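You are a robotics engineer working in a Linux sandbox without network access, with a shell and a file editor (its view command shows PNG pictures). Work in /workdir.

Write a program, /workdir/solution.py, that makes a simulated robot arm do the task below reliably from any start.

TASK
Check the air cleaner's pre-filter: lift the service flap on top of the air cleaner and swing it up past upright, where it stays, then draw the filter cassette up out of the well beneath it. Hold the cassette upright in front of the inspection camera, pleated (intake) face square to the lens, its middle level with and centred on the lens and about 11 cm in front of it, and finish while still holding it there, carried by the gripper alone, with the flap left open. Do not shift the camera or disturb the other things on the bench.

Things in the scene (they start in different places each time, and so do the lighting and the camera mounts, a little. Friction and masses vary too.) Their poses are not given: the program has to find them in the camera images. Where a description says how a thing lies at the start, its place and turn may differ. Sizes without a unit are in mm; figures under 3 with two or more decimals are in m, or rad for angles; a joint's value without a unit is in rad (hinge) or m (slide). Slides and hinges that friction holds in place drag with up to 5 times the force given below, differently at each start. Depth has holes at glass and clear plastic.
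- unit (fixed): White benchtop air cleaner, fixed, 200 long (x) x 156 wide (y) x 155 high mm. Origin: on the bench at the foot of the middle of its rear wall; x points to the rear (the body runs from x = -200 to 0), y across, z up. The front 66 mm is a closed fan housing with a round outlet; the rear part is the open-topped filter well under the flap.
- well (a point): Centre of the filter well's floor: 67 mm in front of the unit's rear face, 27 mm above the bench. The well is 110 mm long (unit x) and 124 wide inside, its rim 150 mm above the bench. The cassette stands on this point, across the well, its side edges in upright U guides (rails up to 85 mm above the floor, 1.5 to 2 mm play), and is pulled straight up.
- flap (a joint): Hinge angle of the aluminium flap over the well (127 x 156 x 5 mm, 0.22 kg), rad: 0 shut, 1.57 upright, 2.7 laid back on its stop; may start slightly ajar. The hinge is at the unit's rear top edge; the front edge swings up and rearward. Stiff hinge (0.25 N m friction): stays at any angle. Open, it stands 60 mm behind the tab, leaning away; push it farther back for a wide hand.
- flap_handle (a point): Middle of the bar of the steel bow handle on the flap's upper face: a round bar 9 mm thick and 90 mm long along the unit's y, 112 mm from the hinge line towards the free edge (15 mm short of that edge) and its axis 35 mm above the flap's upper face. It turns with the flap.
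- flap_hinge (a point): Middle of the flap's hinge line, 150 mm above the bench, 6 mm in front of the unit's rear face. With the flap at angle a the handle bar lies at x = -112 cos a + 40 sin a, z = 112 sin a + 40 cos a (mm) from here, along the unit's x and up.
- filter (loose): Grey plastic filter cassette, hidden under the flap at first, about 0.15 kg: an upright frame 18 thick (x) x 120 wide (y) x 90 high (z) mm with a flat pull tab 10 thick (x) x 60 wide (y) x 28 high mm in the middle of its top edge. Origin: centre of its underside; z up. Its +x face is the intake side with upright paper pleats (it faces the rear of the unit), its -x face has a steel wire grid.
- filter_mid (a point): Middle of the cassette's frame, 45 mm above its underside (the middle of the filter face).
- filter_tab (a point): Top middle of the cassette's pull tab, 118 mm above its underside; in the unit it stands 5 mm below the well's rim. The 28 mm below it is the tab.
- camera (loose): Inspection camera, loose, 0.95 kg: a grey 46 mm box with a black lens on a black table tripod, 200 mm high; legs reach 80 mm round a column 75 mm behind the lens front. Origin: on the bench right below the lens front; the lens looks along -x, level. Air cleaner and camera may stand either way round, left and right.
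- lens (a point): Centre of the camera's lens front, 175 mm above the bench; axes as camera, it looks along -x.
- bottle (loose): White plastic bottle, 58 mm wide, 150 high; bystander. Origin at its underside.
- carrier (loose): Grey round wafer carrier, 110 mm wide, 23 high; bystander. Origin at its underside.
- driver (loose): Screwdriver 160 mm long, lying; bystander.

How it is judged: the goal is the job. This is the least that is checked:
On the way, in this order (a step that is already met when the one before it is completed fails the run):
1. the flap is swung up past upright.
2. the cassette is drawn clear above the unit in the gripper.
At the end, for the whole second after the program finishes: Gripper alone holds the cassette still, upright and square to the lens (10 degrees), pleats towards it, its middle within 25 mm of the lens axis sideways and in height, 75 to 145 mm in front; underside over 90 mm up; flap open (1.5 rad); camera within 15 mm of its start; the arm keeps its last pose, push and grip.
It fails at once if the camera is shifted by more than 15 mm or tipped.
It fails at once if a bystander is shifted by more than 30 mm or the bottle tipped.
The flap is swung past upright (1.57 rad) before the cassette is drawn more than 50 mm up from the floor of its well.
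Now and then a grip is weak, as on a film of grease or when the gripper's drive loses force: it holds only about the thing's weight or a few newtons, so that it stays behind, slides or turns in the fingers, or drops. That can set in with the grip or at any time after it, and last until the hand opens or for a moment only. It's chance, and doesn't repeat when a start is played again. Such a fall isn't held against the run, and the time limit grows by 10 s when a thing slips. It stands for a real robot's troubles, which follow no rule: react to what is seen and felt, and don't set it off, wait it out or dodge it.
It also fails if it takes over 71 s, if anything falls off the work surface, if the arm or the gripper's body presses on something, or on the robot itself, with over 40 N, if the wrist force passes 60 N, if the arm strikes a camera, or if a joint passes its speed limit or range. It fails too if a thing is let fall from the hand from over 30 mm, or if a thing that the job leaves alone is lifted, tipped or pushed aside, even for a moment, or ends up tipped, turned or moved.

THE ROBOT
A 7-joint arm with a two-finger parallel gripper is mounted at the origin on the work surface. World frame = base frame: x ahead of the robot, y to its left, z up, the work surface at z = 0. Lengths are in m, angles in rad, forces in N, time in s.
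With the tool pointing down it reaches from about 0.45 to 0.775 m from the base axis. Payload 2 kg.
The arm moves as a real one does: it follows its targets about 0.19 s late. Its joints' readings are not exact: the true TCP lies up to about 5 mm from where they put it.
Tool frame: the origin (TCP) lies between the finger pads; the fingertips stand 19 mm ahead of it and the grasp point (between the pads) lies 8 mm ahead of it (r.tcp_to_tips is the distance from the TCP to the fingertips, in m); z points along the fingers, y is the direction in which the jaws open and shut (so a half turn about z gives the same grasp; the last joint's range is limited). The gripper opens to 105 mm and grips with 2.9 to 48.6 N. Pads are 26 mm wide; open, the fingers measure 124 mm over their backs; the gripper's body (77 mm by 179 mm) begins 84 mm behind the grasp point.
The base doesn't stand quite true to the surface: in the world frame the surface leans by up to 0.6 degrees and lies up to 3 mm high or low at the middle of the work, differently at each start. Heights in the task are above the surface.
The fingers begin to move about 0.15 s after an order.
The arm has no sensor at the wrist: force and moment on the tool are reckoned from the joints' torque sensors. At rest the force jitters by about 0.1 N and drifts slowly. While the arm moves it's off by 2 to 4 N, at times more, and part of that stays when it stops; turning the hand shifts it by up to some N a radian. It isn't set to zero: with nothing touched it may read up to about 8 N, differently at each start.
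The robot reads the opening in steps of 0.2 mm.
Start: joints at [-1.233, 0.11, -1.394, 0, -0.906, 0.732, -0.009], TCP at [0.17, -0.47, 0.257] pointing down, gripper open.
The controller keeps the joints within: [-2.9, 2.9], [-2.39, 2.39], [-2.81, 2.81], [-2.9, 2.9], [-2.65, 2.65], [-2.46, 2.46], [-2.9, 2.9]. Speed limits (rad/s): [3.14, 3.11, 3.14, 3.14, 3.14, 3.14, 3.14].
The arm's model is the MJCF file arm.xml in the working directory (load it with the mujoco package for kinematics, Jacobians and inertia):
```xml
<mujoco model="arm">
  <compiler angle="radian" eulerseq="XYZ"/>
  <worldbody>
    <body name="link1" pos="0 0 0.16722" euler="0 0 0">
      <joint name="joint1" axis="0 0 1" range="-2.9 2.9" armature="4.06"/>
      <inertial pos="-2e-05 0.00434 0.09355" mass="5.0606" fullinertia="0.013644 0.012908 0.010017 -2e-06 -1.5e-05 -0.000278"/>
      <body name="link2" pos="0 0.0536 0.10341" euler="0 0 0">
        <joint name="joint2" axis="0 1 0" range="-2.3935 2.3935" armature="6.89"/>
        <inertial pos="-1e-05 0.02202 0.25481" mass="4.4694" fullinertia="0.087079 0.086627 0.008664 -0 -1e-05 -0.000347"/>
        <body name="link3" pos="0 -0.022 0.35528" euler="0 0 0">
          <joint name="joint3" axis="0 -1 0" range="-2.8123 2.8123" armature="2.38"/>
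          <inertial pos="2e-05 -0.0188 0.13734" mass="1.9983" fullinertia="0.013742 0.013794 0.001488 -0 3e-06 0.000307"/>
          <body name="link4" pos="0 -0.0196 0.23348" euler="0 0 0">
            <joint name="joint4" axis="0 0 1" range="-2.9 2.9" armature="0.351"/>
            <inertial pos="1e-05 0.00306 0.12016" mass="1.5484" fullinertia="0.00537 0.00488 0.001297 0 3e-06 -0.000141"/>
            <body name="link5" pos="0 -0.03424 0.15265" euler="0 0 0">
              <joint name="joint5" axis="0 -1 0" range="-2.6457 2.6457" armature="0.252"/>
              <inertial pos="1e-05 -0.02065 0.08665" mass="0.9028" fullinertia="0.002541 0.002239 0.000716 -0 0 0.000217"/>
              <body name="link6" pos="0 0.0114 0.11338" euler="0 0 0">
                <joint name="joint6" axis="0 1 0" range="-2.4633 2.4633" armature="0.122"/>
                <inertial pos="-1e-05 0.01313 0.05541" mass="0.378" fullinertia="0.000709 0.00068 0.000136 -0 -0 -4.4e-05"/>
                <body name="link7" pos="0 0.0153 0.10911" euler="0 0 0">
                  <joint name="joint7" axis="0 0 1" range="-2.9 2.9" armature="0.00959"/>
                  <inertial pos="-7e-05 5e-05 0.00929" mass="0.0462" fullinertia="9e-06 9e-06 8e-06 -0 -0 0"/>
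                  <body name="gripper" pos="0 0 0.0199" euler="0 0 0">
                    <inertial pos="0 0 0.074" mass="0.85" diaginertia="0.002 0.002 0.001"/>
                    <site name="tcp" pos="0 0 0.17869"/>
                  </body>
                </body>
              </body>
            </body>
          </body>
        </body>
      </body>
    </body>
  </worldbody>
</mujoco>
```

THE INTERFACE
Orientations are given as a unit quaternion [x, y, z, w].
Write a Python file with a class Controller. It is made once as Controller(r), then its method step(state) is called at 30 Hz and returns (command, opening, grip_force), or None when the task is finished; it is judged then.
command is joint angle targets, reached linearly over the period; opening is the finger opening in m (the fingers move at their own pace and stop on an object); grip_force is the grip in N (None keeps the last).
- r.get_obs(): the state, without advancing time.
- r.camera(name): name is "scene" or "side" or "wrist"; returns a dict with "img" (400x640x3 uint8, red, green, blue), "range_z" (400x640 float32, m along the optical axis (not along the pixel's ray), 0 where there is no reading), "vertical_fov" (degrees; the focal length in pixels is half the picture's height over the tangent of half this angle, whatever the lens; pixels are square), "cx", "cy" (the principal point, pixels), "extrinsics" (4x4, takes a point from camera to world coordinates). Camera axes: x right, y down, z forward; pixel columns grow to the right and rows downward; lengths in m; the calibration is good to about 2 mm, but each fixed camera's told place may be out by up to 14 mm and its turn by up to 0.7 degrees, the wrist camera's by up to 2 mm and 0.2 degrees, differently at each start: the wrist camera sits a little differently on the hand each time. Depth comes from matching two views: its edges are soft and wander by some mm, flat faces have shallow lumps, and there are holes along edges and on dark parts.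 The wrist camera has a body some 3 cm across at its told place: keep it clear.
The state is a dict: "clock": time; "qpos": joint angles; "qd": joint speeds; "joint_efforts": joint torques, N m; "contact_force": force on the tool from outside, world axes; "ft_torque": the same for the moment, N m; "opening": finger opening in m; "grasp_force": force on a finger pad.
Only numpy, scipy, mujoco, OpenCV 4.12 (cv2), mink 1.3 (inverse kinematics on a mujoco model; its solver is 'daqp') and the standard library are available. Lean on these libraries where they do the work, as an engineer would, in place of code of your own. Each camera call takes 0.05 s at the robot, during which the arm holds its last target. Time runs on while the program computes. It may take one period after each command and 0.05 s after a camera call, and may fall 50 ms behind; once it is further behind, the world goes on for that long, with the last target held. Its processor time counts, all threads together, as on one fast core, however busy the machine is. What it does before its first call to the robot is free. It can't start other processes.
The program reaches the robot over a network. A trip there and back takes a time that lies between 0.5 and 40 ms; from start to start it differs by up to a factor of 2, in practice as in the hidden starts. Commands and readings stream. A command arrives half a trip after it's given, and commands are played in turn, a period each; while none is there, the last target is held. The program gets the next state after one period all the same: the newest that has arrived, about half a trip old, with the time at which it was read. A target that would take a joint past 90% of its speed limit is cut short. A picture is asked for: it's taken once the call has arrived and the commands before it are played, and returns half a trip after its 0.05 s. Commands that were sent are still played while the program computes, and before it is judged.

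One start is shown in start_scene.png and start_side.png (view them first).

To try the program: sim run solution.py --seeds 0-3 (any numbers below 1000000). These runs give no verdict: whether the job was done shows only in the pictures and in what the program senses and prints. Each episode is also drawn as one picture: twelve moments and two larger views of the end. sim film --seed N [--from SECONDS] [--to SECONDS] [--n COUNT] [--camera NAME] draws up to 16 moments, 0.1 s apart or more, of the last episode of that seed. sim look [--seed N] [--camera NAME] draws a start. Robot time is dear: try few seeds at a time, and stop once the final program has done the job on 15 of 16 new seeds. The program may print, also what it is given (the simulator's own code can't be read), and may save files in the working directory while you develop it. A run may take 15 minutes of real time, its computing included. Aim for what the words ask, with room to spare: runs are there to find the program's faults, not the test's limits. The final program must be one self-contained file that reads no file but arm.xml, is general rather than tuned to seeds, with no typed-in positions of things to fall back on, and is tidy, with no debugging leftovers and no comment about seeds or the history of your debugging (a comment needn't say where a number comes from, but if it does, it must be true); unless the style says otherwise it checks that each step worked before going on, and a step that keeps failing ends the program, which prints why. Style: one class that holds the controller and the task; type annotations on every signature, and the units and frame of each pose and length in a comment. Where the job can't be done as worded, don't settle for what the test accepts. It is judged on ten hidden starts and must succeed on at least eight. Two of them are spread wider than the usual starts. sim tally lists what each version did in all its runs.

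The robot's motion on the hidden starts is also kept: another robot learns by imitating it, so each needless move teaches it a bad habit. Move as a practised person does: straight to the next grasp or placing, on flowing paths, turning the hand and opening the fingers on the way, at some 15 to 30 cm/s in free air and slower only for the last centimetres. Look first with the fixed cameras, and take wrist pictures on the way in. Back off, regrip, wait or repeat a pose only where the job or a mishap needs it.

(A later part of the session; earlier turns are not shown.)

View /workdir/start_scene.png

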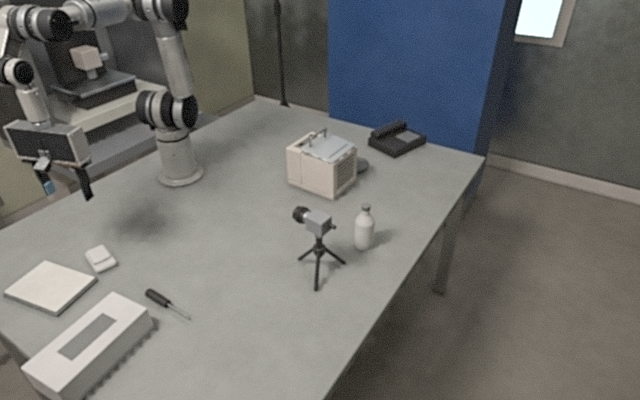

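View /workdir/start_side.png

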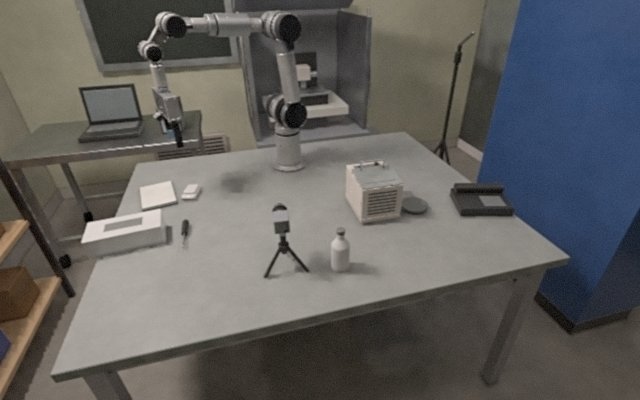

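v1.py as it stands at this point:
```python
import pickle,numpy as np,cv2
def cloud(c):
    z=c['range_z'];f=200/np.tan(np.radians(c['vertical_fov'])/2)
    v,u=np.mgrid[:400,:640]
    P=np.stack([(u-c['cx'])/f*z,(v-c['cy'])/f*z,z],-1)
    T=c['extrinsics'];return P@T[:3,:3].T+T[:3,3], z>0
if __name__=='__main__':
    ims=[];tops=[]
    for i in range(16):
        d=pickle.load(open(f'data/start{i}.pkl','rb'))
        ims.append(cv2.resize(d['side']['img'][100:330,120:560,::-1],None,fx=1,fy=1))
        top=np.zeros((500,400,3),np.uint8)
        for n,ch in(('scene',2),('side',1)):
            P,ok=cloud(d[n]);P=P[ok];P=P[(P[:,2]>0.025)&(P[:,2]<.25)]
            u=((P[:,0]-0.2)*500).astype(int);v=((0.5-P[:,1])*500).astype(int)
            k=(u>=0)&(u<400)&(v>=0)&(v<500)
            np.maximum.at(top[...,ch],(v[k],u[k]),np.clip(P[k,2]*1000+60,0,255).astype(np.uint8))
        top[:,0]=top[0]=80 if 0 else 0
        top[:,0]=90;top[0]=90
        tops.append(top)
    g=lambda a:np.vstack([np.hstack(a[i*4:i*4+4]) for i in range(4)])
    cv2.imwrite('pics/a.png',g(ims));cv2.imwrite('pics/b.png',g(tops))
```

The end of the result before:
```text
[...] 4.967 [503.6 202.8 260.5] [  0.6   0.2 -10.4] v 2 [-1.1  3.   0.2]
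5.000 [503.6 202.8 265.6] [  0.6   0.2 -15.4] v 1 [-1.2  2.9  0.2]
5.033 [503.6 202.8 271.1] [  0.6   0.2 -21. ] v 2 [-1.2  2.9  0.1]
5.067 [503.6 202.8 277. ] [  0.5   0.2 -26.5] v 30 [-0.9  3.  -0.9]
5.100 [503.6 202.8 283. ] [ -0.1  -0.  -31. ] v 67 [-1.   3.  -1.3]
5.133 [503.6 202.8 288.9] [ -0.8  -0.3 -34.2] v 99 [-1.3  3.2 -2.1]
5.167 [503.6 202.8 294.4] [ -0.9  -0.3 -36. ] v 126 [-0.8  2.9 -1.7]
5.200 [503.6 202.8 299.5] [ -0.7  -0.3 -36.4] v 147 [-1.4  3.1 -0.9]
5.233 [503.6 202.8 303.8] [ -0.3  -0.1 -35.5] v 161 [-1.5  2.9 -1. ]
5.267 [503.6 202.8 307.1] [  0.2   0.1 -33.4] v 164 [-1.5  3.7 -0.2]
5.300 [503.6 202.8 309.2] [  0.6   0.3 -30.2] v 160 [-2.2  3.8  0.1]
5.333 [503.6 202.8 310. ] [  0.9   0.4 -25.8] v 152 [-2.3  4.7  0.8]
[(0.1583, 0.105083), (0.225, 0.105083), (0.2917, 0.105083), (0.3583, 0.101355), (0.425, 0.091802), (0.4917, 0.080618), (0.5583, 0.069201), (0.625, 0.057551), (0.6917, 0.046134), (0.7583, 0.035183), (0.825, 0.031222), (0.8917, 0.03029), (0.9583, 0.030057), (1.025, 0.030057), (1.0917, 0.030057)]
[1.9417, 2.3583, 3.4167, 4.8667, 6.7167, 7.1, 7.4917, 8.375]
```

```bash
cd /workdir; cat > solution.py <<'E'
"""Open the air cleaner's flap, draw the filter cassette and hold it before the lens.

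Units are m, rad, N and s. A pose is a 4x4 matrix that takes points from the thing's
own frame to the world (robot base) frame, unless its comment names another frame.
"""
from collections import deque
from collections.abc import Callable, Generator, Sequence
from typing import Any

import cv2
import mink
import mujoco
import numpy as np
from scipy.interpolate import BPoly
from scipy.optimize import least_squares
from scipy.spatial.transform import Rotation, Slerp

Array = np.ndarray
Steps = Generator[None, None, Any]  # part of the task; yields once per control period
Test = Callable[[], bool]

PERIOD = 1 / 30  # s
SMOOTHING = np.hanning(15)[1:-1] / np.hanning(15).sum()  # weights of the last lead poses
FAST, SWING, SLOW = 0.28, 0.16, 0.09  # m/s: free air, with the flap, last centimetres
TURN_RATE = 1.2  # rad/s of the hand
MAX_PUSH = 30.0  # N on the tool, at which a move is stopped
TRIES = 4

# Gripper; m in the tool frame.
GRASP_AHEAD = 0.008  # grasp point along z
REACH = 0.765  # m from the base axis, hand pointing down
HAND_DOWN = np.array([[0.0, 1, 0], [1, 0, 0], [0, 0, -1]])  # tool axes: jaws along x, fingers down

# Air cleaner; m in the unit's frame.
UNIT_MID, UNIT_HALF = np.array([-0.1, 0, 0.0775]), np.array([0.1, 0.078, 0.0775])
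HINGE = np.array([-0.006, 0, 0.150])
WELL_FLOOR = np.array([-0.067, 0, 0.027])
CLEAR_HEIGHT = 0.188  # of the cassette's underside as it leaves the unit

# Flap; m in its own frame, which lies on the hinge and is turned with it about y.
PLATE_MID, PLATE_HALF = np.array([-0.0635, 0, 0.0025]), np.array([0.0635, 0.078, 0.0025])
BAR, BAR_RADIUS = np.array([-0.112, 0, 0.040]), 0.0045
FLAP_GOAL, FLAP_ENOUGH = 2.17, 2.06  # rad; at the second the gripper's body just fits over the tab

# Cassette; m in its own frame.
FRAME_MID, FRAME_HALF = np.array([0, 0, 0.045]), np.array([0.009, 0.060, 0.045])
TAB_MID, TAB_HALF = np.array([0, 0, 0.104]), np.array([0.005, 0.030, 0.014])
TAB_GRASP = np.array([0, 0, 0.1045])

# Inspection camera; m in the lens's frame.
LENS_HEIGHT = 0.175  # above the bench
BOX_MID, BOX_HALF = np.array([0.075, 0, 0]), np.array([0.027, 0.023, 0.023])
BARREL_RADIUS = 0.021
VIEW_DISTANCE = 0.11  # from the lens to the cassette's middle


def pose(position: Sequence[float] = (0, 0, 0), turn: Sequence[float] = (0, 0, 0)) -> Array:
    """Pose from a position (m) and a rotation vector (rad), both in the parent frame."""
    result = np.eye(4)
    result[:3, :3] = Rotation.from_rotvec(turn).as_matrix()
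    result[:3, 3] = position
    return result


def to_parent(frame: Array, points: Sequence[float] | Array) -> Array:
    """Points (m) given in a frame, expressed in the frame's parent."""
    return np.asarray(points) @ frame[:3, :3].T + frame[:3, 3]


def to_local(frame: Array, points: Array) -> Array:
    """Points (m) given in a frame's parent, expressed in the frame."""
    return (points - frame[:3, 3]) @ frame[:3, :3]


def moved(frame: Array, shift: Sequence[float] | Array) -> Array:
    """The pose shifted by a vector (m, world frame)."""
    return pose(shift) @ frame


def angle_between(first: Array, second: Array) -> float:
    """Turn (rad) from one pose to another."""
    return float(Rotation.from_matrix(first[:3, :3].T @ second[:3, :3]).magnitude())


def hand_at(point: Sequence[float] | Array, turn: Sequence[float] = (0, 0, 0)) -> Array:
    """Tool pose, in a thing's frame, with the grasp point at a point (m) of the thing.

    Without a turn (rotation vector, rad) the fingers point along the thing's -z and shut along its x.
    """
    down = np.eye(4)
    down[:3, :3] = HAND_DOWN
    return pose(point, turn) @ down @ pose((0, 0, -GRASP_AHEAD))


def thinned(points: Array, count: int) -> Array:
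    """At most about count of the points, evenly picked."""
    return points[::len(points) // count + 1]


def box_distance(points: Array, middle: Array, half: Array) -> Array:
    """Signed distance (m) of points from an axis-parallel box, all in one frame."""
    excess = np.abs(points - middle) - half
    return np.linalg.norm(np.maximum(excess, 0), axis=-1) + np.minimum(excess.max(axis=-1), 0)


def unit_distance(points: Array) -> Array:
    """Signed distance (m) of points in the unit's frame from its outer box."""
    return box_distance(points, UNIT_MID, UNIT_HALF)


def flap_distance(points: Array) -> Array:
    """Signed distance (m) of points in the flap's frame from its plate and bar."""
    bar = box_distance(points, BAR, np.array([0, 0.045, 0])) - BAR_RADIUS
    return np.minimum(box_distance(points, PLATE_MID, PLATE_HALF), bar)


def cassette_distance(points: Array) -> Array:
    """Signed distance (m) of points in the cassette's frame from its frame and tab."""
    return np.minimum(box_distance(points, FRAME_MID, FRAME_HALF), box_distance(points, TAB_MID, TAB_HALF))


def camera_distance(points: Array) -> Array:
    """Signed distance (m) of points in the lens's frame from the camera's barrel and box."""
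    axial = np.column_stack([points[:, 0], np.hypot(points[:, 1], points[:, 2])])
    barrel = box_distance(axial, np.array([0.03, 0]), np.array([0.03, BARREL_RADIUS]))
    return np.minimum(barrel, box_distance(points, BOX_MID, BOX_HALF))


def fit_shape(points: Array, distance: Callable[[Array], Array], guess: Array,
              free: Sequence[int], noise: float) -> tuple[Array, float]:
    """Pose of a shape fitted to points (m, in the guess's parent frame), and the share that fits.

    free picks from the guess's own shifts (0 to 2) and turns (3 to 5); noise is in m.
    """
    def placed(values: Array) -> Array:
        change = np.zeros(6)
        change[list(free)] = values
        return guess @ pose(change[:3] * 0.01, change[3:] * 0.1)

    if len(points) < 30:
        return guess, 0.0
    fit = least_squares(lambda values: distance(to_local(placed(values), points)) / noise,
                        np.zeros(len(free)), loss="cauchy", ftol=1e-3, max_nfev=15)
    return placed(fit.x), float(np.mean(np.abs(fit.fun) < 2))


def point_cloud(picture: dict[str, Any], stride: int = 1, max_step: float = np.inf) -> Array:
    """Points (m, world frame) of a depth picture, less those where depth jumps by over max_step (m)."""
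    depth = picture["range_z"]
    jump = cv2.morphologyEx(depth, cv2.MORPH_GRADIENT, np.ones((3, 3), np.uint8))
    rows, columns = np.multiply(np.nonzero(((depth > 0) & (jump < max_step))[::stride, ::stride]), stride)
    focal = depth.shape[0] / 2 / np.tan(np.radians(picture["vertical_fov"]) / 2)
    rays = np.column_stack([(columns - picture["cx"]) / focal, (rows - picture["cy"]) / focal, np.ones(len(rows))])
    return to_parent(picture["extrinsics"], rays * depth[rows, columns, None])


def above_bench(points: Array) -> Array:
    """The points (m, world frame) ahead of the robot, with z replaced by height above the bench."""
    radius = np.hypot(points[:, 0], points[:, 1])
    points = points[(points[:, 0] > 0) & (radius > 0.2) & (radius < 1.0)]
    sample = thinned(points, 3000)
    basis = np.column_stack([sample[:, :2], np.ones(len(sample))])
    plane = np.zeros(3)
    for band in (0.05, 0.015, 0.007, 0.005):
        near = np.abs(sample[:, 2] - basis @ plane) < band
        plane = np.linalg.lstsq(basis[near], sample[near, 2], rcond=None)[0]
    points[:, 2] -= points[:, :2] @ plane[:2] + plane[2]
    return points


def largest_blob(points: Array) -> Array:
    """The largest group of the points (m) that hangs together seen from above; may be empty."""
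    if len(points) == 0:
        return points
    cells = tuple(((points[:, :2] - points[:, :2].min(axis=0)) / 0.01).astype(int).T)
    counts = np.zeros((cells[0].max() + 1, cells[1].max() + 1), int)
    np.add.at(counts, cells, 1)
    labels = cv2.connectedComponents((counts >= 3).astype(np.uint8))[1][cells]
    sizes = np.bincount(labels, minlength=2)[1:]
    return points[labels == 1 + sizes.argmax()]


def curve(start: Array, via: Sequence[Array], goal: Array) -> Callable[[float], Array]:
    """Bezier path of poses from start (at 0) to goal (at 1), drawn towards the via points (m, world frame)."""
    spline = BPoly(np.array([start[:3, 3], *via, goal[:3, 3]])[:, None], [0, 1])
    turn = Slerp([0, 1], Rotation.from_matrix([start[:3, :3], goal[:3, :3]]))
    return lambda share: pose(spline(share), turn(share).as_rotvec())


class Controller:
    """Runs the task as a generator that moves a lead pose; the arm follows the lead, smoothed."""

    def __init__(self, r: Any) -> None:
        model = mujoco.MjModel.from_xml_path("arm.xml")
        self.robot = r
        self.state = r.get_obs()
        self.target = mink.Configuration(model, self.state["qpos"])  # joints as commanded
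        self.actual = mink.Configuration(model, self.state["qpos"])  # joints as read
        self.tool_task = mink.FrameTask("tcp", "site", 1.0, 0.3, lm_damping=1e-3)
        self.posture_task = mink.PostureTask(model, cost=[0, 0, 0, 0.02, 0.003, 0.003, 0])
        self.posture_task.set_target(self.state["qpos"])
        self.limits = [mink.ConfigurationLimit(model, min_distance_from_limits=0.05),
                       mink.VelocityLimit(model, {f"joint{i}": 2.4 for i in range(1, 8)})]

        self.lead = self.tool()  # tool pose that the arm is led towards
        self.trail = deque([self.lead] * len(SMOOTHING), maxlen=len(SMOOTHING))  # last lead poses
        self.opening, self.grip = self.state["opening"], 25.0  # m, N, as commanded
        self.force_zero = self.state["contact_force"]  # N, world frame: reading with nothing touched
        self.mount_error = np.zeros(3)  # m, tool frame: how far off the wrist camera sees things

        self.unit = np.eye(4)  # pose of the air cleaner
        self.flap_angle = 0.0  # rad
        self.lens = np.eye(4)  # pose of the lens front
        self.cassette = np.eye(4)  # pose of the cassette when it was last seen at rest
        self.held = np.eye(4)  # pose of the gripped cassette in the tool frame
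        self.steps = self.task()

    def step(self, state: dict[str, Any]) -> tuple[Array, float, float] | None:
        """Advance the task by a period; gives joint targets (rad), opening (m) and grip (N)."""
        self.state = state
        self.actual.update(state["qpos"])
        try:
            next(self.steps)
        except StopIteration:
            return None
        except RuntimeError as failure:
            print(f"Stopped at {state['clock']:.1f} s: {failure}")
            return None
        self.trail.append(self.lead)
        self.tool_task.set_target(mink.SE3.from_matrix(self.smoothed()))
        for _ in range(2):
            speeds = mink.solve_ik(self.target, [self.tool_task, self.posture_task], PERIOD / 2,
                                   "daqp", damping=1e-3, limits=self.limits)
            self.target.integrate_inplace(speeds, PERIOD / 2)
        return self.target.q, self.opening, self.grip

    # ---- The task ----

    def task(self) -> Steps:
        self.survey()
        self.calibrate_wrist_camera()
        yield from self.approach_unit()
        yield from self.open_flap()
        yield from self.draw_cassette()
        yield from self.present_cassette()

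    def approach_unit(self) -> Steps:
        """Travel to above the handle and measure the unit on the way in."""
        self.opening = 0.04
        handle = self.handle_grasp(0.0)
        above = moved(handle, (0, 0, 0.075))
        top = moved(handle, (0, 0, 0.125))[:3, 3]
        yield from self.move(above, FAST, via=[(self.lead[:3, 3] + top) / 2 + (0, 0, 0.04), top])
        yield from self.move(moved(handle, (0, 0, 0.055)), SLOW)
        self.measure_unit(self.wrist_cloud())

    def open_flap(self) -> Steps:
        """Swing the flap back by its handle; ends above the well."""
        for _ in range(TRIES):
            handle = self.handle_grasp(self.flap_angle)
            yield from self.move(moved(handle, (0, 0, 0.025)), SLOW * 1.5)
            yield from self.move(handle, SLOW)
            if (yield from self.close_on(2 * BAR_RADIUS)):
                start = self.flap_angle
                yield from self.follow(lambda share: self.handle_grasp(start + share * (FLAP_GOAL - start)),
                                       SWING, stop=lambda: not self.holds(2 * BAR_RADIUS))
            yield from self.release(0.017)
            rise = self.lead[:3, 3] + (0, 0, 0.075)
            above = self.unit @ hand_at((WELL_FLOOR[0], 0, 0.27))
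            yield from self.move(moved(self.lead, (0, 0, 0.035)), SWING)
            self.opening = 0.035
            yield from self.move(above, FAST * 0.8, via=[rise + (0, 0, 0.01), above[:3, 3] + (0, 0, 0.06)])
            self.measure_flap(self.wrist_cloud())
            if self.flap_angle > FLAP_ENOUGH:
                return
            raise RuntimeError("flap")
        raise RuntimeError("the flap could not be swung open")

    def draw_cassette(self) -> Steps:
        self.cassette = self.unit @ pose(WELL_FLOOR)
        grasp = self.cassette @ hand_at(TAB_GRASP)
        yield from self.move(moved(grasp, (0, 0, 0.09)), FAST * 0.7)
        self.wrist_cloud()
        yield from self.move(moved(grasp, (0, 0, 0.03)), FAST * 0.7)
        yield from self.move(grasp, SLOW)
        if not (yield from self.close_on(2 * TAB_HALF[0])):
            raise RuntimeError("tab")
        self.held = np.linalg.inv(grasp) @ self.cassette
        yield from self.move(moved(grasp, (0, 0, 0.015)), SLOW)
        yield from self.move(moved(grasp, (0, 0, CLEAR_HEIGHT - WELL_FLOOR[2] - 0.015)), FAST * 0.7)

    def present_cassette(self) -> Steps:
        self.wrist_cloud()
        goal = self.showing_pose()
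        high = self.lead[2, 3] + 0.02
        near = moved(goal, (0, 0, 0.03))
        yield from self.move(near, FAST, via=[[*self.lead[:2, 3], high + 0.015], [*goal[:2, 3], high]])
        yield from self.move(moved(goal, (0, 0, 0.02)), SLOW / 2)
        self.measure_lens(self.wrist_cloud())
        yield from self.move(self.showing_pose(), SLOW)
        yield from self.settle()
        self.measure_lens(self.wrist_cloud())

    # ---- Poses ----

    def tool(self) -> Array:
        """Tool pose by the joints' readings."""
        return self.actual.get_transform_frame_to_world("tcp", "site").as_matrix()

    def smoothed(self) -> Array:
        """Tool pose to command: the weighted mean of the last lead poses."""
        mean = np.tensordot(SMOOTHING, np.array(self.trail), axes=1)
        return pose(mean[:3, 3], Rotation.from_matrix(mean[:3, :3]).as_rotvec())

    def flap_pose(self, angle: float) -> Array:
        """Pose of the flap at a hinge angle (rad)."""
        return self.unit @ pose(HINGE, (0, angle, 0))

    def handle_grasp(self, angle: float) -> Array:
        """Tool pose on the bar at a hinge angle (rad).

        The hand leans with the flap as far as its reach allows, which keeps the finger off the flap's edge.
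        """
        farthest = to_parent(self.flap_pose(FLAP_GOAL), BAR)
        lean = np.clip((REACH - np.hypot(*farthest[:2])) / 0.3, 0, 0.15) * angle / FLAP_GOAL
        return self.unit @ hand_at(to_parent(pose(HINGE, (0, angle, 0)), BAR), (0, lean, 0))

    def showing_pose(self) -> Array:
        """Tool pose that puts the held cassette before the lens."""
        return self.lens @ pose(-FRAME_MID - (VIEW_DISTANCE, 0, 0)) @ np.linalg.inv(self.held)

    # ---- Motion ----

    def follow(self, path: Callable[[float], Array], speed: float, stop: Test | None = None) -> Steps:
        """Lead the tool along a path of poses at a speed (m/s); gives False if stop ended it early."""
        shares = np.linspace(0, 1, 21)
        samples = [path(share) for share in shares]
        times = np.cumsum([0.0] + [
            max(np.linalg.norm(b[:3, 3] - a[:3, 3]) / speed, angle_between(a, b) / TURN_RATE, 1e-6)
            for a, b in zip(samples, samples[1:])])
        for time in np.linspace(0, times[-1], max(round(times[-1] / PERIOD), 1) + 1)[1:]:
            if stop is not None and stop():
                return False
            self.lead = path(np.interp(time, times, shares))
            yield
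        return True

    def move(self, goal: Array, speed: float, via: Sequence[Array] = (), stop: Test | None = None) -> Steps:
        """Lead the tool to a pose at a speed (m/s), curving towards the via points (m, world frame)."""
        return (yield from self.follow(curve(self.lead, via, goal), speed, stop))

    def settle(self, within: float = 0.0015) -> Steps:
        """Let the arm come to within a distance (m) of the lead, or to rest."""
        for count in range(40):
            gap = np.linalg.norm(self.tool()[:3, 3] - self.lead[:3, 3])
            turning = angle_between(self.tool(), self.lead) > 10 * within
            if (gap < within and not turning) or (count > len(SMOOTHING) and np.abs(self.state["qd"]).max() < 0.015):
                return
            yield

    def holds(self, width: float) -> bool:
        """Whether the fingers are shut on something of this width (m)."""
        return abs(self.state["opening"] - width) < 0.003

    def close_on(self, width: float) -> Steps:
        """Shut the fingers as the hand arrives; gives whether they hold something of this width (m)."""
        yield from self.settle(0.010)
        self.opening = 0.0
        last = np.inf
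        for count in range(45):
            yield
            if count > 6 and self.state["grasp_force"] > 0.5 * self.grip and last - self.state["opening"] < 0.0005:
                break
            last = self.state["opening"]
        return self.holds(width)

    def release(self, opening: float) -> Steps:
        """Open the fingers to a width (m) as the hand comes to rest."""
        yield from self.settle(0.005)
        self.opening = opening
        for _ in range(30):
            yield
            if self.state["grasp_force"] < 0.5:
                break

    # ---- Perception ----

    def survey(self) -> None:
        """Find the unit and the inspection camera roughly with the fixed cameras."""
        clouds = [above_bench(point_cloud(self.robot.camera(name))) for name in ("scene", "side")]
        clouds = [cloud[(cloud[:, 2] > 0.04) & (cloud[:, 2] < 0.21)] for cloud in clouds]
        points = np.vstack(clouds)
        top = largest_blob(points[points[:, 2] > 0.135])
        if len(top) < 500:
            raise RuntimeError("the air cleaner is not in view")
        middle = top.mean(axis=0) * (1, 1, 0)
        body = (np.linalg.norm(points[:, :2] - middle[:2], axis=1) < 0.15) & (points[:, 2] < 0.16)
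        guesses = [pose(middle, (0, 0, yaw)) @ pose((-UNIT_MID[0] - 0.01, 0, 0)) for yaw in (-0.3, 0.3)]
        self.unit = max((fit_shape(thinned(points[body], 800), unit_distance, guess, (0, 1, 5), 0.005)
                         for guess in guesses), key=lambda fit: fit[1])[0]

        apart = box_distance(to_local(self.unit, points)[:, :2], UNIT_MID[:2], UNIT_HALF[:2]) > 0.04
        head = largest_blob(points[apart & (points[:, 2] > 0.168)])
        if len(head) < 50:
            raise RuntimeError("the inspection camera is not in view")
        guess = pose((*head[:, :2].mean(axis=0), LENS_HEIGHT)) @ pose((-0.068, 0, 0))
        self.lens = fit_shape(head, camera_distance, guess, (0, 1, 5), 0.005)[0]

    def calibrate_wrist_camera(self) -> None:
        """Measure the wrist camera's offset along the jaws from where it sees the two open pads."""
        points = to_local(self.tool(), self.wrist_cloud())
        pads = points[(np.abs(points[:, 0]) < 0.009) & (np.abs(points[:, 2]) < 0.012), 1]
        faces = [pads[np.abs(pads - side * self.state["opening"] / 2) < 0.005] for side in (-1, 1)]
        if min(map(len, faces)) > 10:
            self.mount_error[1] = np.mean([np.median(face) for face in faces])

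    def wrist_cloud(self) -> Array:
        """Points (m, world frame) on the surfaces that the wrist camera sees now."""
        points = point_cloud(self.robot.camera("wrist"), stride=2, max_step=0.008)
        return points - self.tool()[:3, :3] @ self.mount_error

    def measure_unit(self, cloud: Array) -> None:
        """Refine the unit's pose from the outline of its top, then measure the flap's angle."""
        points = to_local(self.unit, cloud)
        top = largest_blob(points[box_distance(points, UNIT_MID + (0, 0, 0.09), UNIT_HALF * (1.3, 1.4, 0.35)) < 0])
        housing = top[np.abs(top[:, 0] + 0.17) < 0.015]
        if len(housing) < 50:
            raise RuntimeError("the wrist camera does not see the air cleaner")
        height = np.median(housing[:, 2])
        top = top[top[:, 2] > height - 0.005]
        # The side edge on the wrist camera's side is in full view; it gives the turn.
        strips = [top[np.abs(top[:, 0] - x) < 0.004] for x in np.linspace(-0.175, -0.025, 20)]
        edge = np.array([strip[strip[:, 1].argmin()] for strip in strips if len(strip)])
        turn = pose(turn=(0, 0, np.arctan(np.polyfit(edge[:, 0], edge[:, 1], 1)[0])))
        front, rear = np.percentile(to_local(turn, top)[:, 0], (0.2, 99.8))
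        if abs(rear - front - 2 * UNIT_HALF[0]) > 0.015:
            raise RuntimeError("the air cleaner's outline does not have its size")
        side = np.median(to_local(turn, edge)[:, 1]) - 0.001
        self.unit = self.unit @ turn @ pose(((front + rear) / 2 + UNIT_HALF[0], side + UNIT_HALF[1],
                                             height - 2 * UNIT_HALF[2]))
        self.measure_flap(cloud)

    def measure_flap(self, cloud: Array) -> None:
        """Measure the flap's angle: the one at which most points lie on its plate and bar."""
        points = to_local(self.unit, cloud)
        radius = np.hypot(points[:, 0] - HINGE[0], points[:, 2] - HINGE[2])
        points = thinned(points[(radius > 0.04) & (radius < 0.128) & (np.abs(points[:, 1]) < 0.06)
                                & (points[:, 2] > 0.152)], 400)
        guesses = [pose(HINGE, (0, angle, 0)) for angle in np.arange(0, 2.75, 0.04)]
        guess = max(guesses, key=lambda flap: np.sum(np.abs(flap_distance(to_local(flap, points))) < 0.0025))
        flap, share = fit_shape(points, flap_distance, guess, (4,), 0.0015)
        if share < 0.3:
            raise RuntimeError("the wrist camera does not see the flap")
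        self.flap_angle = float(np.arctan2(flap[0, 2], flap[0, 0]))

    def measure_lens(self, cloud: Array) -> bool:
        """Refine the lens's pose; gives whether the inspection camera was seen well."""
        points = to_local(self.lens, cloud)
        head = largest_blob(cloud[box_distance(points, np.array([0.05, 0, 0.01]), np.array([0.09, 0.07, 0.022])) < 0])
        lens, share = fit_shape(thinned(head, 500), camera_distance, self.lens, (0, 1, 2, 5), 0.002)
        if share > 0.7:
            self.lens = lens
        return share > 0.7
E
cat > hook.py <<'E'

# ---- development hooks
import pickle as _pk, time as _t
_Base=Controller
class _R:
    def __init__(s,r,c): s.r=r;s.c=c
    def get_obs(s): return s.r.get_obs()
    def camera(s,n):
        p=s.r.camera(n);s.c.pics.append(dict(p,name=n,clock=s.c.state['clock'],tool=s.c.tool(),unit=s.c.unit.copy(),lens=s.c.lens.copy(),held=s.c.held.copy(),mount=s.c.mount_error.copy()));return p
def _f(T): return np.round(np.r_[T[:3,3]*1000,np.degrees(Rotation.from_matrix(T[:3,:3]).as_rotvec())],1).tolist()
class Controller(_Base):
    def __init__(s,r):
        s.pics=[];s.log=[];super().__init__(_R(r,s))
    def step(s,st):
        t=_t.process_time();o=super().step(st)
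        s.log.append(dict(st,tool=s.tool(),lead=s.lead,cmd=s.smoothed(),op=s.opening,cpu=_t.process_time()-t))
        if o is None:
            n=f'data/run_{s.unit[0,3]*1000:.0f}_{s.unit[1,3]*1000:.0f}.pkl';print(n)
            _pk.dump(dict(pics=s.pics,log=s.log,unit=s.unit,lens=s.lens,held=s.held),open(n,'wb'))
        return o
def _wrap(n):
    f=getattr(_Base,n)
    def g(s,*a,**k):
        o=f(s,*a,**k)
        v={'survey':lambda:(_f(s.unit),_f(s.lens)),'measure_unit':lambda:(_f(s.unit),s.mount_error.round(4)),'measure_flap':lambda:round(s.flap_angle,3),'measure_lens':lambda:_f(s.lens),'measure_held':lambda:_f(np.linalg.inv(s.held)@np.linalg.inv(hand_at(TAB_GRASP)))}.get(n,lambda:_f(s.cassette))()
        print('%.2f'%s.state['clock'],n,o,v);return o
    setattr(Controller,n,g)
for _n in('survey','measure_unit','measure_flap','measure_lens','measure_held','measure_cassette','find_cassette'):
    if hasattr(_Base,_n):_wrap(_n)
E
cat > t1.py <<'E'
import pickle,numpy as np,time
from solution import *
exec(open('hook.py').read().split('class Controller')[0].split('_Base=Controller')[1])
class R:
    def __init__(s,d):s.d=d
    def get_obs(s):return s.d['obs']
    def camera(s,n):return s.d[n]
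for i in range(16):
    d=pickle.load(open(f'data/start{i}.pkl','rb'));c=Controller(R(d));t=time.time();c.survey();c.calibrate_wrist_camera();print(i,_f(c.unit),_f(c.lens),c.mount_error.round(4),round(time.time()-t,3))
    if i in(6,7):
        _,pics,_=pickle.load(open(f'data/way{i}.pkl','rb'));u=c.unit;l=c.lens
        for k in(1,2,3):
            c.unit=u;t=time.time()
            try:c.measure_unit(point_cloud(pics[k],2,.008));print('  ',_f(c.unit),c.flap_angle,time.time()-t)
            except Exception as e:print(e)
        for k in(4,5,6,7):
            c.lens=l;t=time.time();print('  ',c.measure_lens(point_cloud(pics[k],2,.008)),_f(c.lens),time.time()-t)
E
OMP_NUM_THREADS=1 python t1.py
```

```text
0 [617.9, 179.2, 0.0, 0.0, 0.0, -17.0] [586.4, -150.0, 175.0, 0.0, 0.0, 9.6] [ 0.     -0.0019  0.    ] 0.099
1 [599.7, -208.0, 0.0, 0.0, 0.0, 15.1] [603.2, 129.6, 175.0, 0.0, 0.0, -3.9] [0.     0.0002 0.    ] 0.094
2 [588.4, -206.1, 0.0, 0.0, 0.0, 2.9] [637.0, 146.0, 175.0, 0.0, 0.0, -10.1] [ 0.     -0.0012  0.    ] 0.076
3 [610.4, 189.5, 0.0, 0.0, 0.0, -13.5] [632.9, -159.4, 175.0, 0.0, 0.0, -12.6] [ 0.     -0.0016  0.    ] 0.082
4 [582.6, -219.7, 0.0, 0.0, 0.0, -7.2] [626.3, 198.3, 175.0, 0.0, 0.0, -13.9] [ 0.     -0.0019  0.    ] 0.087
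5 [631.4, 194.8, 0.0, 0.0, 0.0, -14.0] [547.8, -207.0, 175.0, 0.0, 0.0, -13.6] [ 0.     -0.0013  0.    ] 0.083
6 [615.3, 190.1, 0.0, 0.0, 0.0, -4.3] [627.6, -167.1, 175.0, 0.0, 0.0, -5.4] [ 0.     -0.0018  0.    ] 0.082
the wrist camera does not see the air cleaner
   [610.0, 186.5, 3.3, 0.0, 0.0, -5.2] 0.16367122211743002 0.028164148330688477
   [609.0, 187.2, 3.6, 0.0, 0.0, -5.1] 0.10333955475876808 0.02765178680419922
   False [627.6, -167.1, 175.0, 0.0, 0.0, -5.4] 0.00969552993774414
   True [622.1, -168.9, 173.5, 0.0, 0.0, -4.6] 0.019863605499267578
   True [623.0, -168.6, 173.9, 0.0, 0.0, -5.2] 0.015205860137939453
   True [623.0, -168.2, 174.3, 0.0, 0.0, -6.1] 0.014456033706665039
7 [596.5, -163.1, 0.0, 0.0, 0.0, -9.6] [579.8, 257.2, 175.0, 0.0, 0.0, 10.5] [ 0.     -0.0008  0.    ] 0.088
the wrist camera does not see the air cleaner
   [595.2, -170.7, -2.8, 0.0, 0.0, -10.2] 0.10311790274226569 0.022438764572143555
   [594.6, -169.3, -2.3, 0.0, 0.0, -9.9] 0.04609025905017872 0.02486562728881836
   False [579.8, 257.2, 175.0, 0.0, 0.0, 10.5] 0.01033926010131836
   True [581.9, 253.7, 174.9, 0.0, 0.0, 11.0] 0.018288373947143555
   True [581.4, 253.1, 174.7, 0.0, 0.0, 11.2] 0.015929460525512695
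   True [581.1, 252.7, 174.7, 0.0, 0.0, 12.3] 0.015264511108398438
8 [602.7, 230.9, 0.0, 0.0, 0.0, 9.6] [576.5, -299.0, 175.0, 0.0, 0.0, -4.9] [ 0.     -0.0008  0.    ] 0.084
9 [618.8, -160.5, 0.0, 0.0, 0.0, 9.5] [587.7, 239.0, 175.0, 0.0, 0.0, 13.4] [ 0.    -0.002  0.   ] 0.089
10 [646.6, 183.2, 0.0, 0.0, 0.0, -12.4] [537.5, -307.1, 175.0, 0.0, 0.0, 11.3] [ 0. -0.  0.] 0.078
11 [592.1, 186.7, 0.0, 0.0, 0.0, -15.4] [585.6, -131.6, 175.0, 0.0, 0.0, -14.0] [ 0.     -0.0019  0.    ] 0.091
12 [601.8, -221.7, 0.0, 0.0, 0.0, -11.4] [584.2, 276.1, 175.0, 0.0, 0.0, -11.2] [ 0.     -0.0011  0.    ] 0.082
13 [582.0, -162.9, 0.0, 0.0, 0.0, -8.5] [643.0, 121.2, 175.0, 0.0, 0.0, -16.1] [ 0.     -0.0023  0.    ] 0.108
14 [623.8, 229.9, 0.0, 0.0, 0.0, -15.6] [594.8, -131.1, 175.0, 0.0, 0.0, -5.0] [0.     0.0005 0.    ] 0.091
15 [611.3, -189.0, 0.0, 0.0, 0.0, 12.3] [607.3, 79.9, 175.0, 0.0, 0.0, 3.1] [ 0.     -0.0017  0.    ] 0.091
```

```bash
cd /workdir; python - <<'E'
s=open('solution.py').read()
a=s.index('def above_bench');b=s.index('def largest_blob')
s=s[:a]+'''def bench_pose(points: Array) -> Array:
    """The world frame raised and leant onto the bench, as the points (m, world frame) show it."""
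    sample = thinned(points[np.abs(points[:, 2]) < 0.05], 3000)
    basis = np.column_stack([sample[:, :2], np.ones(len(sample))])
    plane = np.array([0, 0, np.median(sample[:, 2])])
    for band in (0.025, 0.012, 0.006, 0.004):
        near = np.abs(sample[:, 2] - basis @ plane) < band
        plane = np.linalg.lstsq(basis[near], sample[near, 2], rcond=None)[0]
    return pose((0, 0, plane[2]), (plane[1], -plane[0], 0))


'''+s[b:]
a=s.index('        clouds = [above_bench');b=s.index('        top = largest_blob(points[points[:, 2] > 0.135])')
s=s[:a]+'''        points = self.fixed_cloud()
        points = points[(points[:, 2] > 0.04) & (points[:, 2] < 0.21)]
'''+s[b:]
s=s.replace('''    def wrist_cloud(self)''','''    def fixed_cloud(self) -> Array:
        """Points (m, world frame levelled on the bench) that the fixed cameras see within the arm's range."""
        clouds = []
        for name in ("scene", "side"):
            points = point_cloud(self.robot.camera(name))
            radius = np.hypot(points[:, 0], points[:, 1])
            points = points[(points[:, 0] > 0) & (radius > 0.2) & (radius < 1.0)]
            clouds.append(to_local(bench_pose(points), points))
        return np.vstack(clouds)

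    def wrist_cloud(self)''')
s=s.replace('''then measure the flap's angle."""
        points''','''then measure the flap's angle."""
        self.unit = bench_pose(cloud) @ pose((*self.unit[:2, 3], 0), (0, 0, heading(self.unit)))
        points''')
s=s.replace('''def hand_at(''','''def heading(frame: Array) -> float:
    """Direction (rad, about world z) of a pose's x axis."""
    return float(np.arctan2(frame[1, 0], frame[0, 0]))


def hand_at(''')
a=s.index('def flap_distance');b=s.index('def cassette_distance')
s=s[:a]+'''def flap_distance(points: Array, eye: Array) -> Array:
    """Distance (m) of points from the flap's bar and the face it turns to an eye, all in the flap's frame."""
    face = PLATE_MID + (0, 0, np.copysign(PLATE_HALF[2], eye[2]))
    bar = box_distance(points, BAR, np.array([0, 0.045, 0])) - BAR_RADIUS
    return np.minimum(box_distance(points, face, PLATE_HALF * (1, 1, 0)), bar)


'''+s[b:]
a=s.index('        guesses = [pose(HINGE, (0, angle, 0))');b=s.index('    def measure_lens')
s=s[:a]+'''        seen = np.vstack([to_local(self.unit, self.eye), points])

        def misfit(angle: float) -> float:
            local = to_local(pose(HINGE, (0, angle, 0)), seen)
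            return float(np.mean(np.minimum(np.abs(flap_distance(local[1:], local[0])), 0.004)))

        coarse = min(np.arange(0, 2.75, 0.04), key=misfit) if len(points) > 20 else None
        if coarse is None or misfit(coarse) > 0.003:
            raise RuntimeError("the wrist camera does not see the flap")
        self.flap_angle = float(min(coarse + np.linspace(-0.025, 0.025, 11), key=misfit))

'''+s[b:]
s=s.replace('''        points = point_cloud(self.robot.camera("wrist"), stride=2, max_step=0.008)
        return points - self''','''        picture = self.robot.camera("wrist")
        self.eye = picture["extrinsics"][:3, 3]
        return point_cloud(picture, stride=2, max_step=0.008) - self''')
s=s.replace('''        self.mount_error = np.zeros(3)''','''        self.eye = np.zeros(3)  # m, world frame: where the last wrist picture was taken from
        self.mount_error = np.zeros(3)''')
open('solution.py','w').write(s)
E
sed -i 's/c.unit=u;t=/c.unit=u;c.eye=pics[k]["extrinsics"][:3,3];t=/; s/for i in range(16)/for i in (6,7)/' t1.py; OMP_NUM_THREADS=1 python t1.py | grep -v -e True -e False; cat solution.py hook.py > dev.py; sim run dev.py --seeds 6
```

```text
6 [615.6, 190.5, 0.0, 0.0, 0.0, -4.1] [627.4, -166.5, 175.0, 0.0, 0.0, -5.6] [ 0.     -0.0018  0.    ] 0.097
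the wrist camera does not see the air cleaner
   [607.9, 187.4, 1.3, 0.3, 0.8, -5.2] 0.11499999999999999 0.026203155517578125
   [607.1, 187.7, 1.4, 0.3, 0.8, -5.2] 0.11499999999999999 0.02861952781677246
7 [596.5, -162.1, 0.0, 0.0, 0.0, -9.6] [580.1, 259.0, 175.0, 0.0, 0.0, 10.6] [ 0.     -0.0008  0.    ] 0.098
the wrist camera does not see the air cleaner
   [595.0, -167.9, -2.5, 1.0, 0.1, -10.0] 0.05 0.023892641067504883
   [594.5, -166.7, -2.4, 1.0, 0.2, -9.8] 0.05 0.027801036834716797
seed 6: ran (8.82 s)
  peaks (forces smoothed over 0.04 s; joint_speed as a share of its limit): {'wrist_N': 29.8, 'joint_speed': 0.35}
  printed:
    0.00 survey None ([615.6, 190.5, 0.0, 0.0, 0.0, -4.1], [627.4, -166.5, 175.0, 0.0, 0.0, -5.6])
    3.09 measure_flap None 0.115
    3.09 measure_unit None ([609.2, 187.3, 1.2, 0.3, 0.8, -4.8], array([ 0.    , -0.0018,  0.    ]))
    7.47 measure_flap None 1.945
    Stopped at 7.5 s: flap
    data/run_609_187.pkl
seed 6 drawn, picture: /workdir/pics/film_21_6.png
1 run
```

View /workdir/pics/film_21_6.png

```bash
cd /workdir; cat > lg.py <<'E'
import pickle,sys,numpy as np
from solution import *
np.set_printoptions(precision=1,suppress=True,linewidth=200,formatter={'float':lambda x:'%6.1f'%x})
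d=pickle.load(open(sys.argv[1],'rb'));U=d['unit'];a,b=map(float,sys.argv[2:4]);k=int(sys.argv[4]) if len(sys.argv)>4 else 1
for l in d['log'][::k]:
    if a<=l['clock']<=b:
        g=to_local(U,to_parent(l['tool'],[0,0,.008]));h=g-HINGE
        print('%.2f'%l['clock'],g*1000,'r %.1f a %.2f'%(np.hypot(h[0],h[2])*1000,np.arctan2(h[2],-h[0])-np.arctan2(40,112)),'F',l['contact_force']@U[:3,:3],'op %.1f/%.0f gf %.1f cpu %.0f'%(l['opening']*1000,l['op']*1000,l['grasp_force'],l['cpu']*1000))
E
python lg.py data/run_609_187.pkl 3 7.5 2
```

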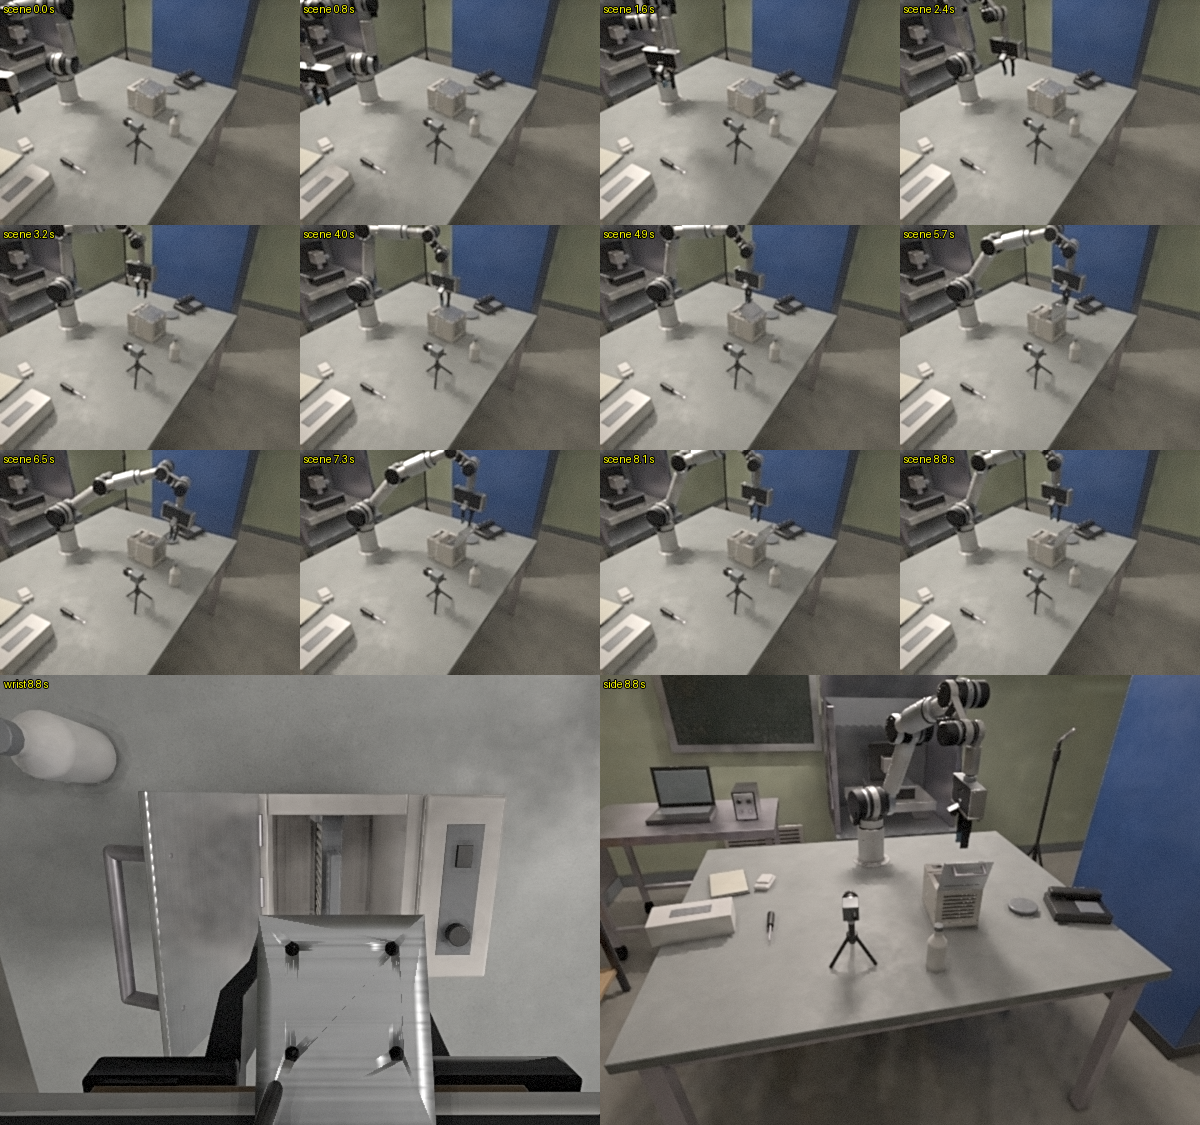

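```text
3.02 [-136.3  -46.6  286.8] r 188.9 a 0.47 F [  -0.9    4.5    0.5] op 40.1/40 gf 0.0 cpu 0
3.09 [-130.6  -31.6  281.3] r 181.0 a 0.47 F [  -0.5    4.0    0.3] op 40.1/40 gf 0.0 cpu 38
3.21 [-125.2  -13.2  269.4] r 168.7 a 0.44 F [  -0.4    4.6    1.3] op 40.1/40 gf 0.0 cpu 0
3.27 [-122.9   -7.1  263.6] r 163.1 a 0.43 F [  -0.1    4.0    0.6] op 40.1/40 gf 0.0 cpu 0
3.34 [-120.0   -2.9  259.0] r 157.7 a 0.42 F [  -0.4    3.5    0.1] op 40.1/40 gf 0.0 cpu 0
3.41 [-116.4   -0.2  254.9] r 152.3 a 0.42 F [   0.1    3.7    1.0] op 40.1/40 gf 0.0 cpu 1
3.48 [-114.3    0.7  248.8] r 146.6 a 0.40 F [  -0.2    3.6    1.6] op 40.1/40 gf 0.0 cpu 0
3.54 [-114.3    1.8  240.7] r 141.2 a 0.35 F [   0.3    3.2    0.9] op 40.1/40 gf 0.0 cpu 1
3.61 [-114.6    2.8  232.2] r 136.2 a 0.30 F [  -0.7    3.0    0.7] op 40.1/40 gf 0.0 cpu 0
3.67 [-114.4    2.5  224.3] r 131.4 a 0.26 F [  -1.4    3.3   -0.2] op 40.1/40 gf 0.0 cpu 0
3.74 [-114.0    1.7  217.4] r 127.3 a 0.22 F [  -2.0    3.9    0.3] op 40.1/40 gf 0.0 cpu 0
3.81 [-113.7    1.0  211.9] r 124.2 a 0.18 F [  -1.4    3.3    0.1] op 40.1/0 gf 0.0 cpu 0
3.88 [-113.4    0.6  207.9] r 122.1 a 0.15 F [  -1.8    3.5   -0.7] op 40.1/0 gf 0.0 cpu 0
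3.94 [-113.2    0.3  205.5] r 120.7 a 0.13 F [  -1.6    4.7   -1.1] op 40.1/0 gf 0.0 cpu 1
4.01 [-112.9    0.2  204.2] r 119.9 a 0.13 F [  -1.7    4.5   -1.1] op 36.1/0 gf 0.0 cpu 0
4.08 [-112.5    0.3  203.6] r 119.2 a 0.12 F [  -1.5    4.6   -0.5] op 26.6/0 gf 0.0 cpu 0
4.14 [-112.1    0.4  203.4] r 118.7 a 0.12 F [  -1.5    4.5   -0.5] op 15.6/0 gf 0.0 cpu 0
4.21 [-112.2    0.5  203.2] r 118.8 a 0.12 F [  -4.8    3.0    3.1] op 8.6/0 gf 25.0 cpu 0
4.28 [-112.2    0.5  203.2] r 118.8 a 0.12 F [  -3.4    3.3    3.5] op 8.6/0 gf 25.0 cpu 0
4.34 [-112.3    0.4  203.1] r 118.8 a 0.12 F [  -3.5    3.8    3.7] op 8.6/0 gf 25.0 cpu 0
4.41 [-112.4    0.4  202.7] r 118.8 a 0.12 F [  -3.3    5.4    3.7] op 8.6/0 gf 25.0 cpu 1
4.47 [-112.7    0.4  202.1] r 118.8 a 0.11 F [  -2.9    5.7    3.0] op 8.6/0 gf 25.0 cpu 0
4.54 [-112.6    0.4  202.3] r 118.8 a 0.11 F [  -3.6    6.7   -5.4] op 8.6/0 gf 25.0 cpu 0
4.61 [-111.3    0.4  205.0] r 118.8 a 0.14 F [  -5.2    7.1   -6.0] op 8.6/0 gf 25.0 cpu 1
4.67 [-108.3    0.4  210.4] r 118.8 a 0.19 F [  -6.5    7.6   -5.8] op 8.6/0 gf 25.0 cpu 0
4.74 [-104.4    0.5  217.0] r 119.0 a 0.25 F [  -9.1    7.9   -4.3] op 8.6/0 gf 25.0 cpu 1
4.81 [ -99.4    0.6  224.2] r 119.2 a 0.33 F [ -12.4    8.0   -1.6] op 8.6/0 gf 25.0 cpu 0
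4.88 [ -93.4    0.7  231.5] r 119.5 a 0.41 F [ -15.3    8.9    1.0] op 8.6/0 gf 25.0 cpu 0
4.94 [ -86.6    0.8  238.7] r 119.8 a 0.49 F [ -17.5    7.9    5.4] op 8.6/0 gf 25.0 cpu 0
5.01 [ -79.0    0.9  245.5] r 120.2 a 0.57 F [ -20.7    7.6    9.8] op 8.6/0 gf 25.0 cpu 0
5.08 [ -70.7    1.0  251.8] r 120.6 a 0.66 F [ -21.2    7.8   14.4] op 8.6/0 gf 25.0 cpu 0
5.14 [ -61.9    1.0  257.4] r 121.0 a 0.75 F [ -21.2    8.1   17.8] op 8.6/0 gf 25.0 cpu 0
5.21 [ -52.8    1.1  262.1] r 121.5 a 0.83 F [ -20.9    8.5   22.7] op 8.6/0 gf 25.0 cpu 0
5.28 [ -42.1    1.2  266.1] r 121.6 a 0.93 F [ -18.8    7.6   25.2] op 8.6/0 gf 25.0 cpu 0
5.34 [ -29.3    1.3  269.1] r 121.3 a 1.03 F [ -15.5    8.2   24.9] op 8.6/0 gf 25.0 cpu 0
5.41 [ -16.7    1.4  270.6] r 121.0 a 1.14 F [ -11.5    9.0   23.2] op 8.6/0 gf 25.0 cpu 1
5.47 [  -4.6    1.5  270.7] r 120.7 a 1.24 F [  -8.6    7.8   21.9] op 8.6/0 gf 25.0 cpu 0
5.54 [   6.9    1.6  269.7] r 120.4 a 1.34 F [  -6.8    7.5   19.5] op 8.6/0 gf 25.0 cpu 0
5.61 [  18.1    1.7  267.7] r 120.1 a 1.43 F [  -4.1    7.4   17.8] op 8.6/0 gf 25.0 cpu 1
5.67 [  28.7    1.7  264.7] r 119.8 a 1.52 F [  -2.1    8.9   16.0] op 8.6/0 gf 25.0 cpu 0
5.74 [  39.0    1.8  260.8] r 119.5 a 1.61 F [  -2.9    9.8   14.6] op 8.6/0 gf 25.0 cpu 0
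5.81 [  48.7    1.9  256.0] r 119.3 a 1.70 F [  -3.1    9.0   12.8] op 8.6/0 gf 25.0 cpu 1
5.88 [  58.0    1.9  250.4] r 119.1 a 1.80 F [  -0.9    9.6   11.1] op 8.6/0 gf 25.0 cpu 0
5.94 [  66.6    1.9  244.1] r 118.9 a 1.88 F [  -0.8    9.7   10.1] op 8.6/0 gf 25.0 cpu 0
6.01 [  74.3    2.0  237.4] r 118.7 a 1.97 F [  -1.2   10.5    8.2] op 8.6/0 gf 25.0 cpu 2
6.08 [  80.6    2.0  231.0] r 118.6 a 2.05 F [   0.2   11.4    8.7] op 8.6/0 gf 25.0 cpu 2
6.14 [  85.2    2.0  225.7] r 118.5 a 2.11 F [   0.8   11.8    8.7] op 8.6/0 gf 25.0 cpu 1
6.21 [  88.0    2.0  222.2] r 118.5 a 2.14 F [   0.6   11.4    8.2] op 8.6/17 gf 25.0 cpu 0
6.28 [  89.4    2.0  220.3] r 118.5 a 2.16 F [  -3.0   10.9    5.9] op 8.6/17 gf 25.0 cpu 0
6.34 [  90.1    2.0  219.4] r 118.5 a 2.17 F [  -2.4   11.1    5.9] op 8.6/17 gf 25.0 cpu 0
6.41 [  90.0    1.4  218.8] r 118.2 a 2.18 F [  -1.3    5.9    0.5] op 12.3/17 gf 0.0 cpu 1
6.47 [  89.4    0.3  218.4] r 117.4 a 2.18 F [  -1.6    5.0    0.4] op 15.8/17 gf 0.0 cpu 2
6.54 [  89.4   -0.3  218.8] r 117.6 a 2.17 F [  -1.8    4.9   -0.1] op 16.8/17 gf 0.0 cpu 0
6.61 [  89.7   -0.3  219.9] r 118.5 a 2.17 F [  -1.4    5.0   -0.3] op 17.0/35 gf 0.0 cpu 2
6.67 [  90.9    0.1  222.2] r 120.8 a 2.16 F [  -1.5    5.1   -1.2] op 17.0/35 gf 0.0 cpu 0
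6.74 [  91.0    0.1  226.4] r 123.4 a 2.13 F [  -0.8    5.1   -0.8] op 17.0/35 gf 0.0 cpu 0
6.81 [  90.0   -0.3  232.5] r 126.6 a 2.09 F [  -0.7    5.6   -1.1] op 20.7/35 gf 0.0 cpu 0
6.88 [  89.6   -0.6  240.0] r 131.3 a 2.04 F [   1.7    5.0   -4.9] op 29.8/35 gf 1.7 cpu 2
6.94 [  89.6   -0.6  247.3] r 136.4 a 2.00 F [   2.8    5.6   -4.5] op 33.8/35 gf 1.6 cpu 0
7.01 [  84.9   -1.9  254.5] r 138.5 a 1.94 F [   1.3    5.6   -5.1] op 34.7/35 gf 1.7 cpu 0
7.08 [  79.4   -2.6  265.3] r 143.5 a 1.86 F [   1.0    4.8   -4.4] op 35.0/35 gf 1.7 cpu 2
7.14 [  71.0   -2.9  275.9] r 147.6 a 1.78 F [  -1.6    3.2    0.2] op 35.0/35 gf 0.0 cpu 0
7.21 [  58.7   -2.8  285.3] r 149.9 a 1.67 F [  -1.5    2.8    1.5] op 35.0/35 gf 0.0 cpu 0
7.28 [  46.2   -2.3  292.7] r 151.9 a 1.58 F [  -0.7    4.4    1.6] op 35.0/35 gf 0.0 cpu 0
7.34 [  32.7   -1.9  298.0] r 153.0 a 1.48 F [  -1.1    4.0    1.6] op 35.0/35 gf 0.0 cpu 0
7.41 [  18.5   -1.6  301.5] r 153.5 a 1.39 F [  -0.3    3.4    1.2] op 35.0/35 gf 0.0 cpu 0
7.47 [   4.1   -1.4  303.4] r 153.7 a 1.29 F [  -0.8    4.2    0.9] op 35.0/35 gf 0.0 cpu 25
```

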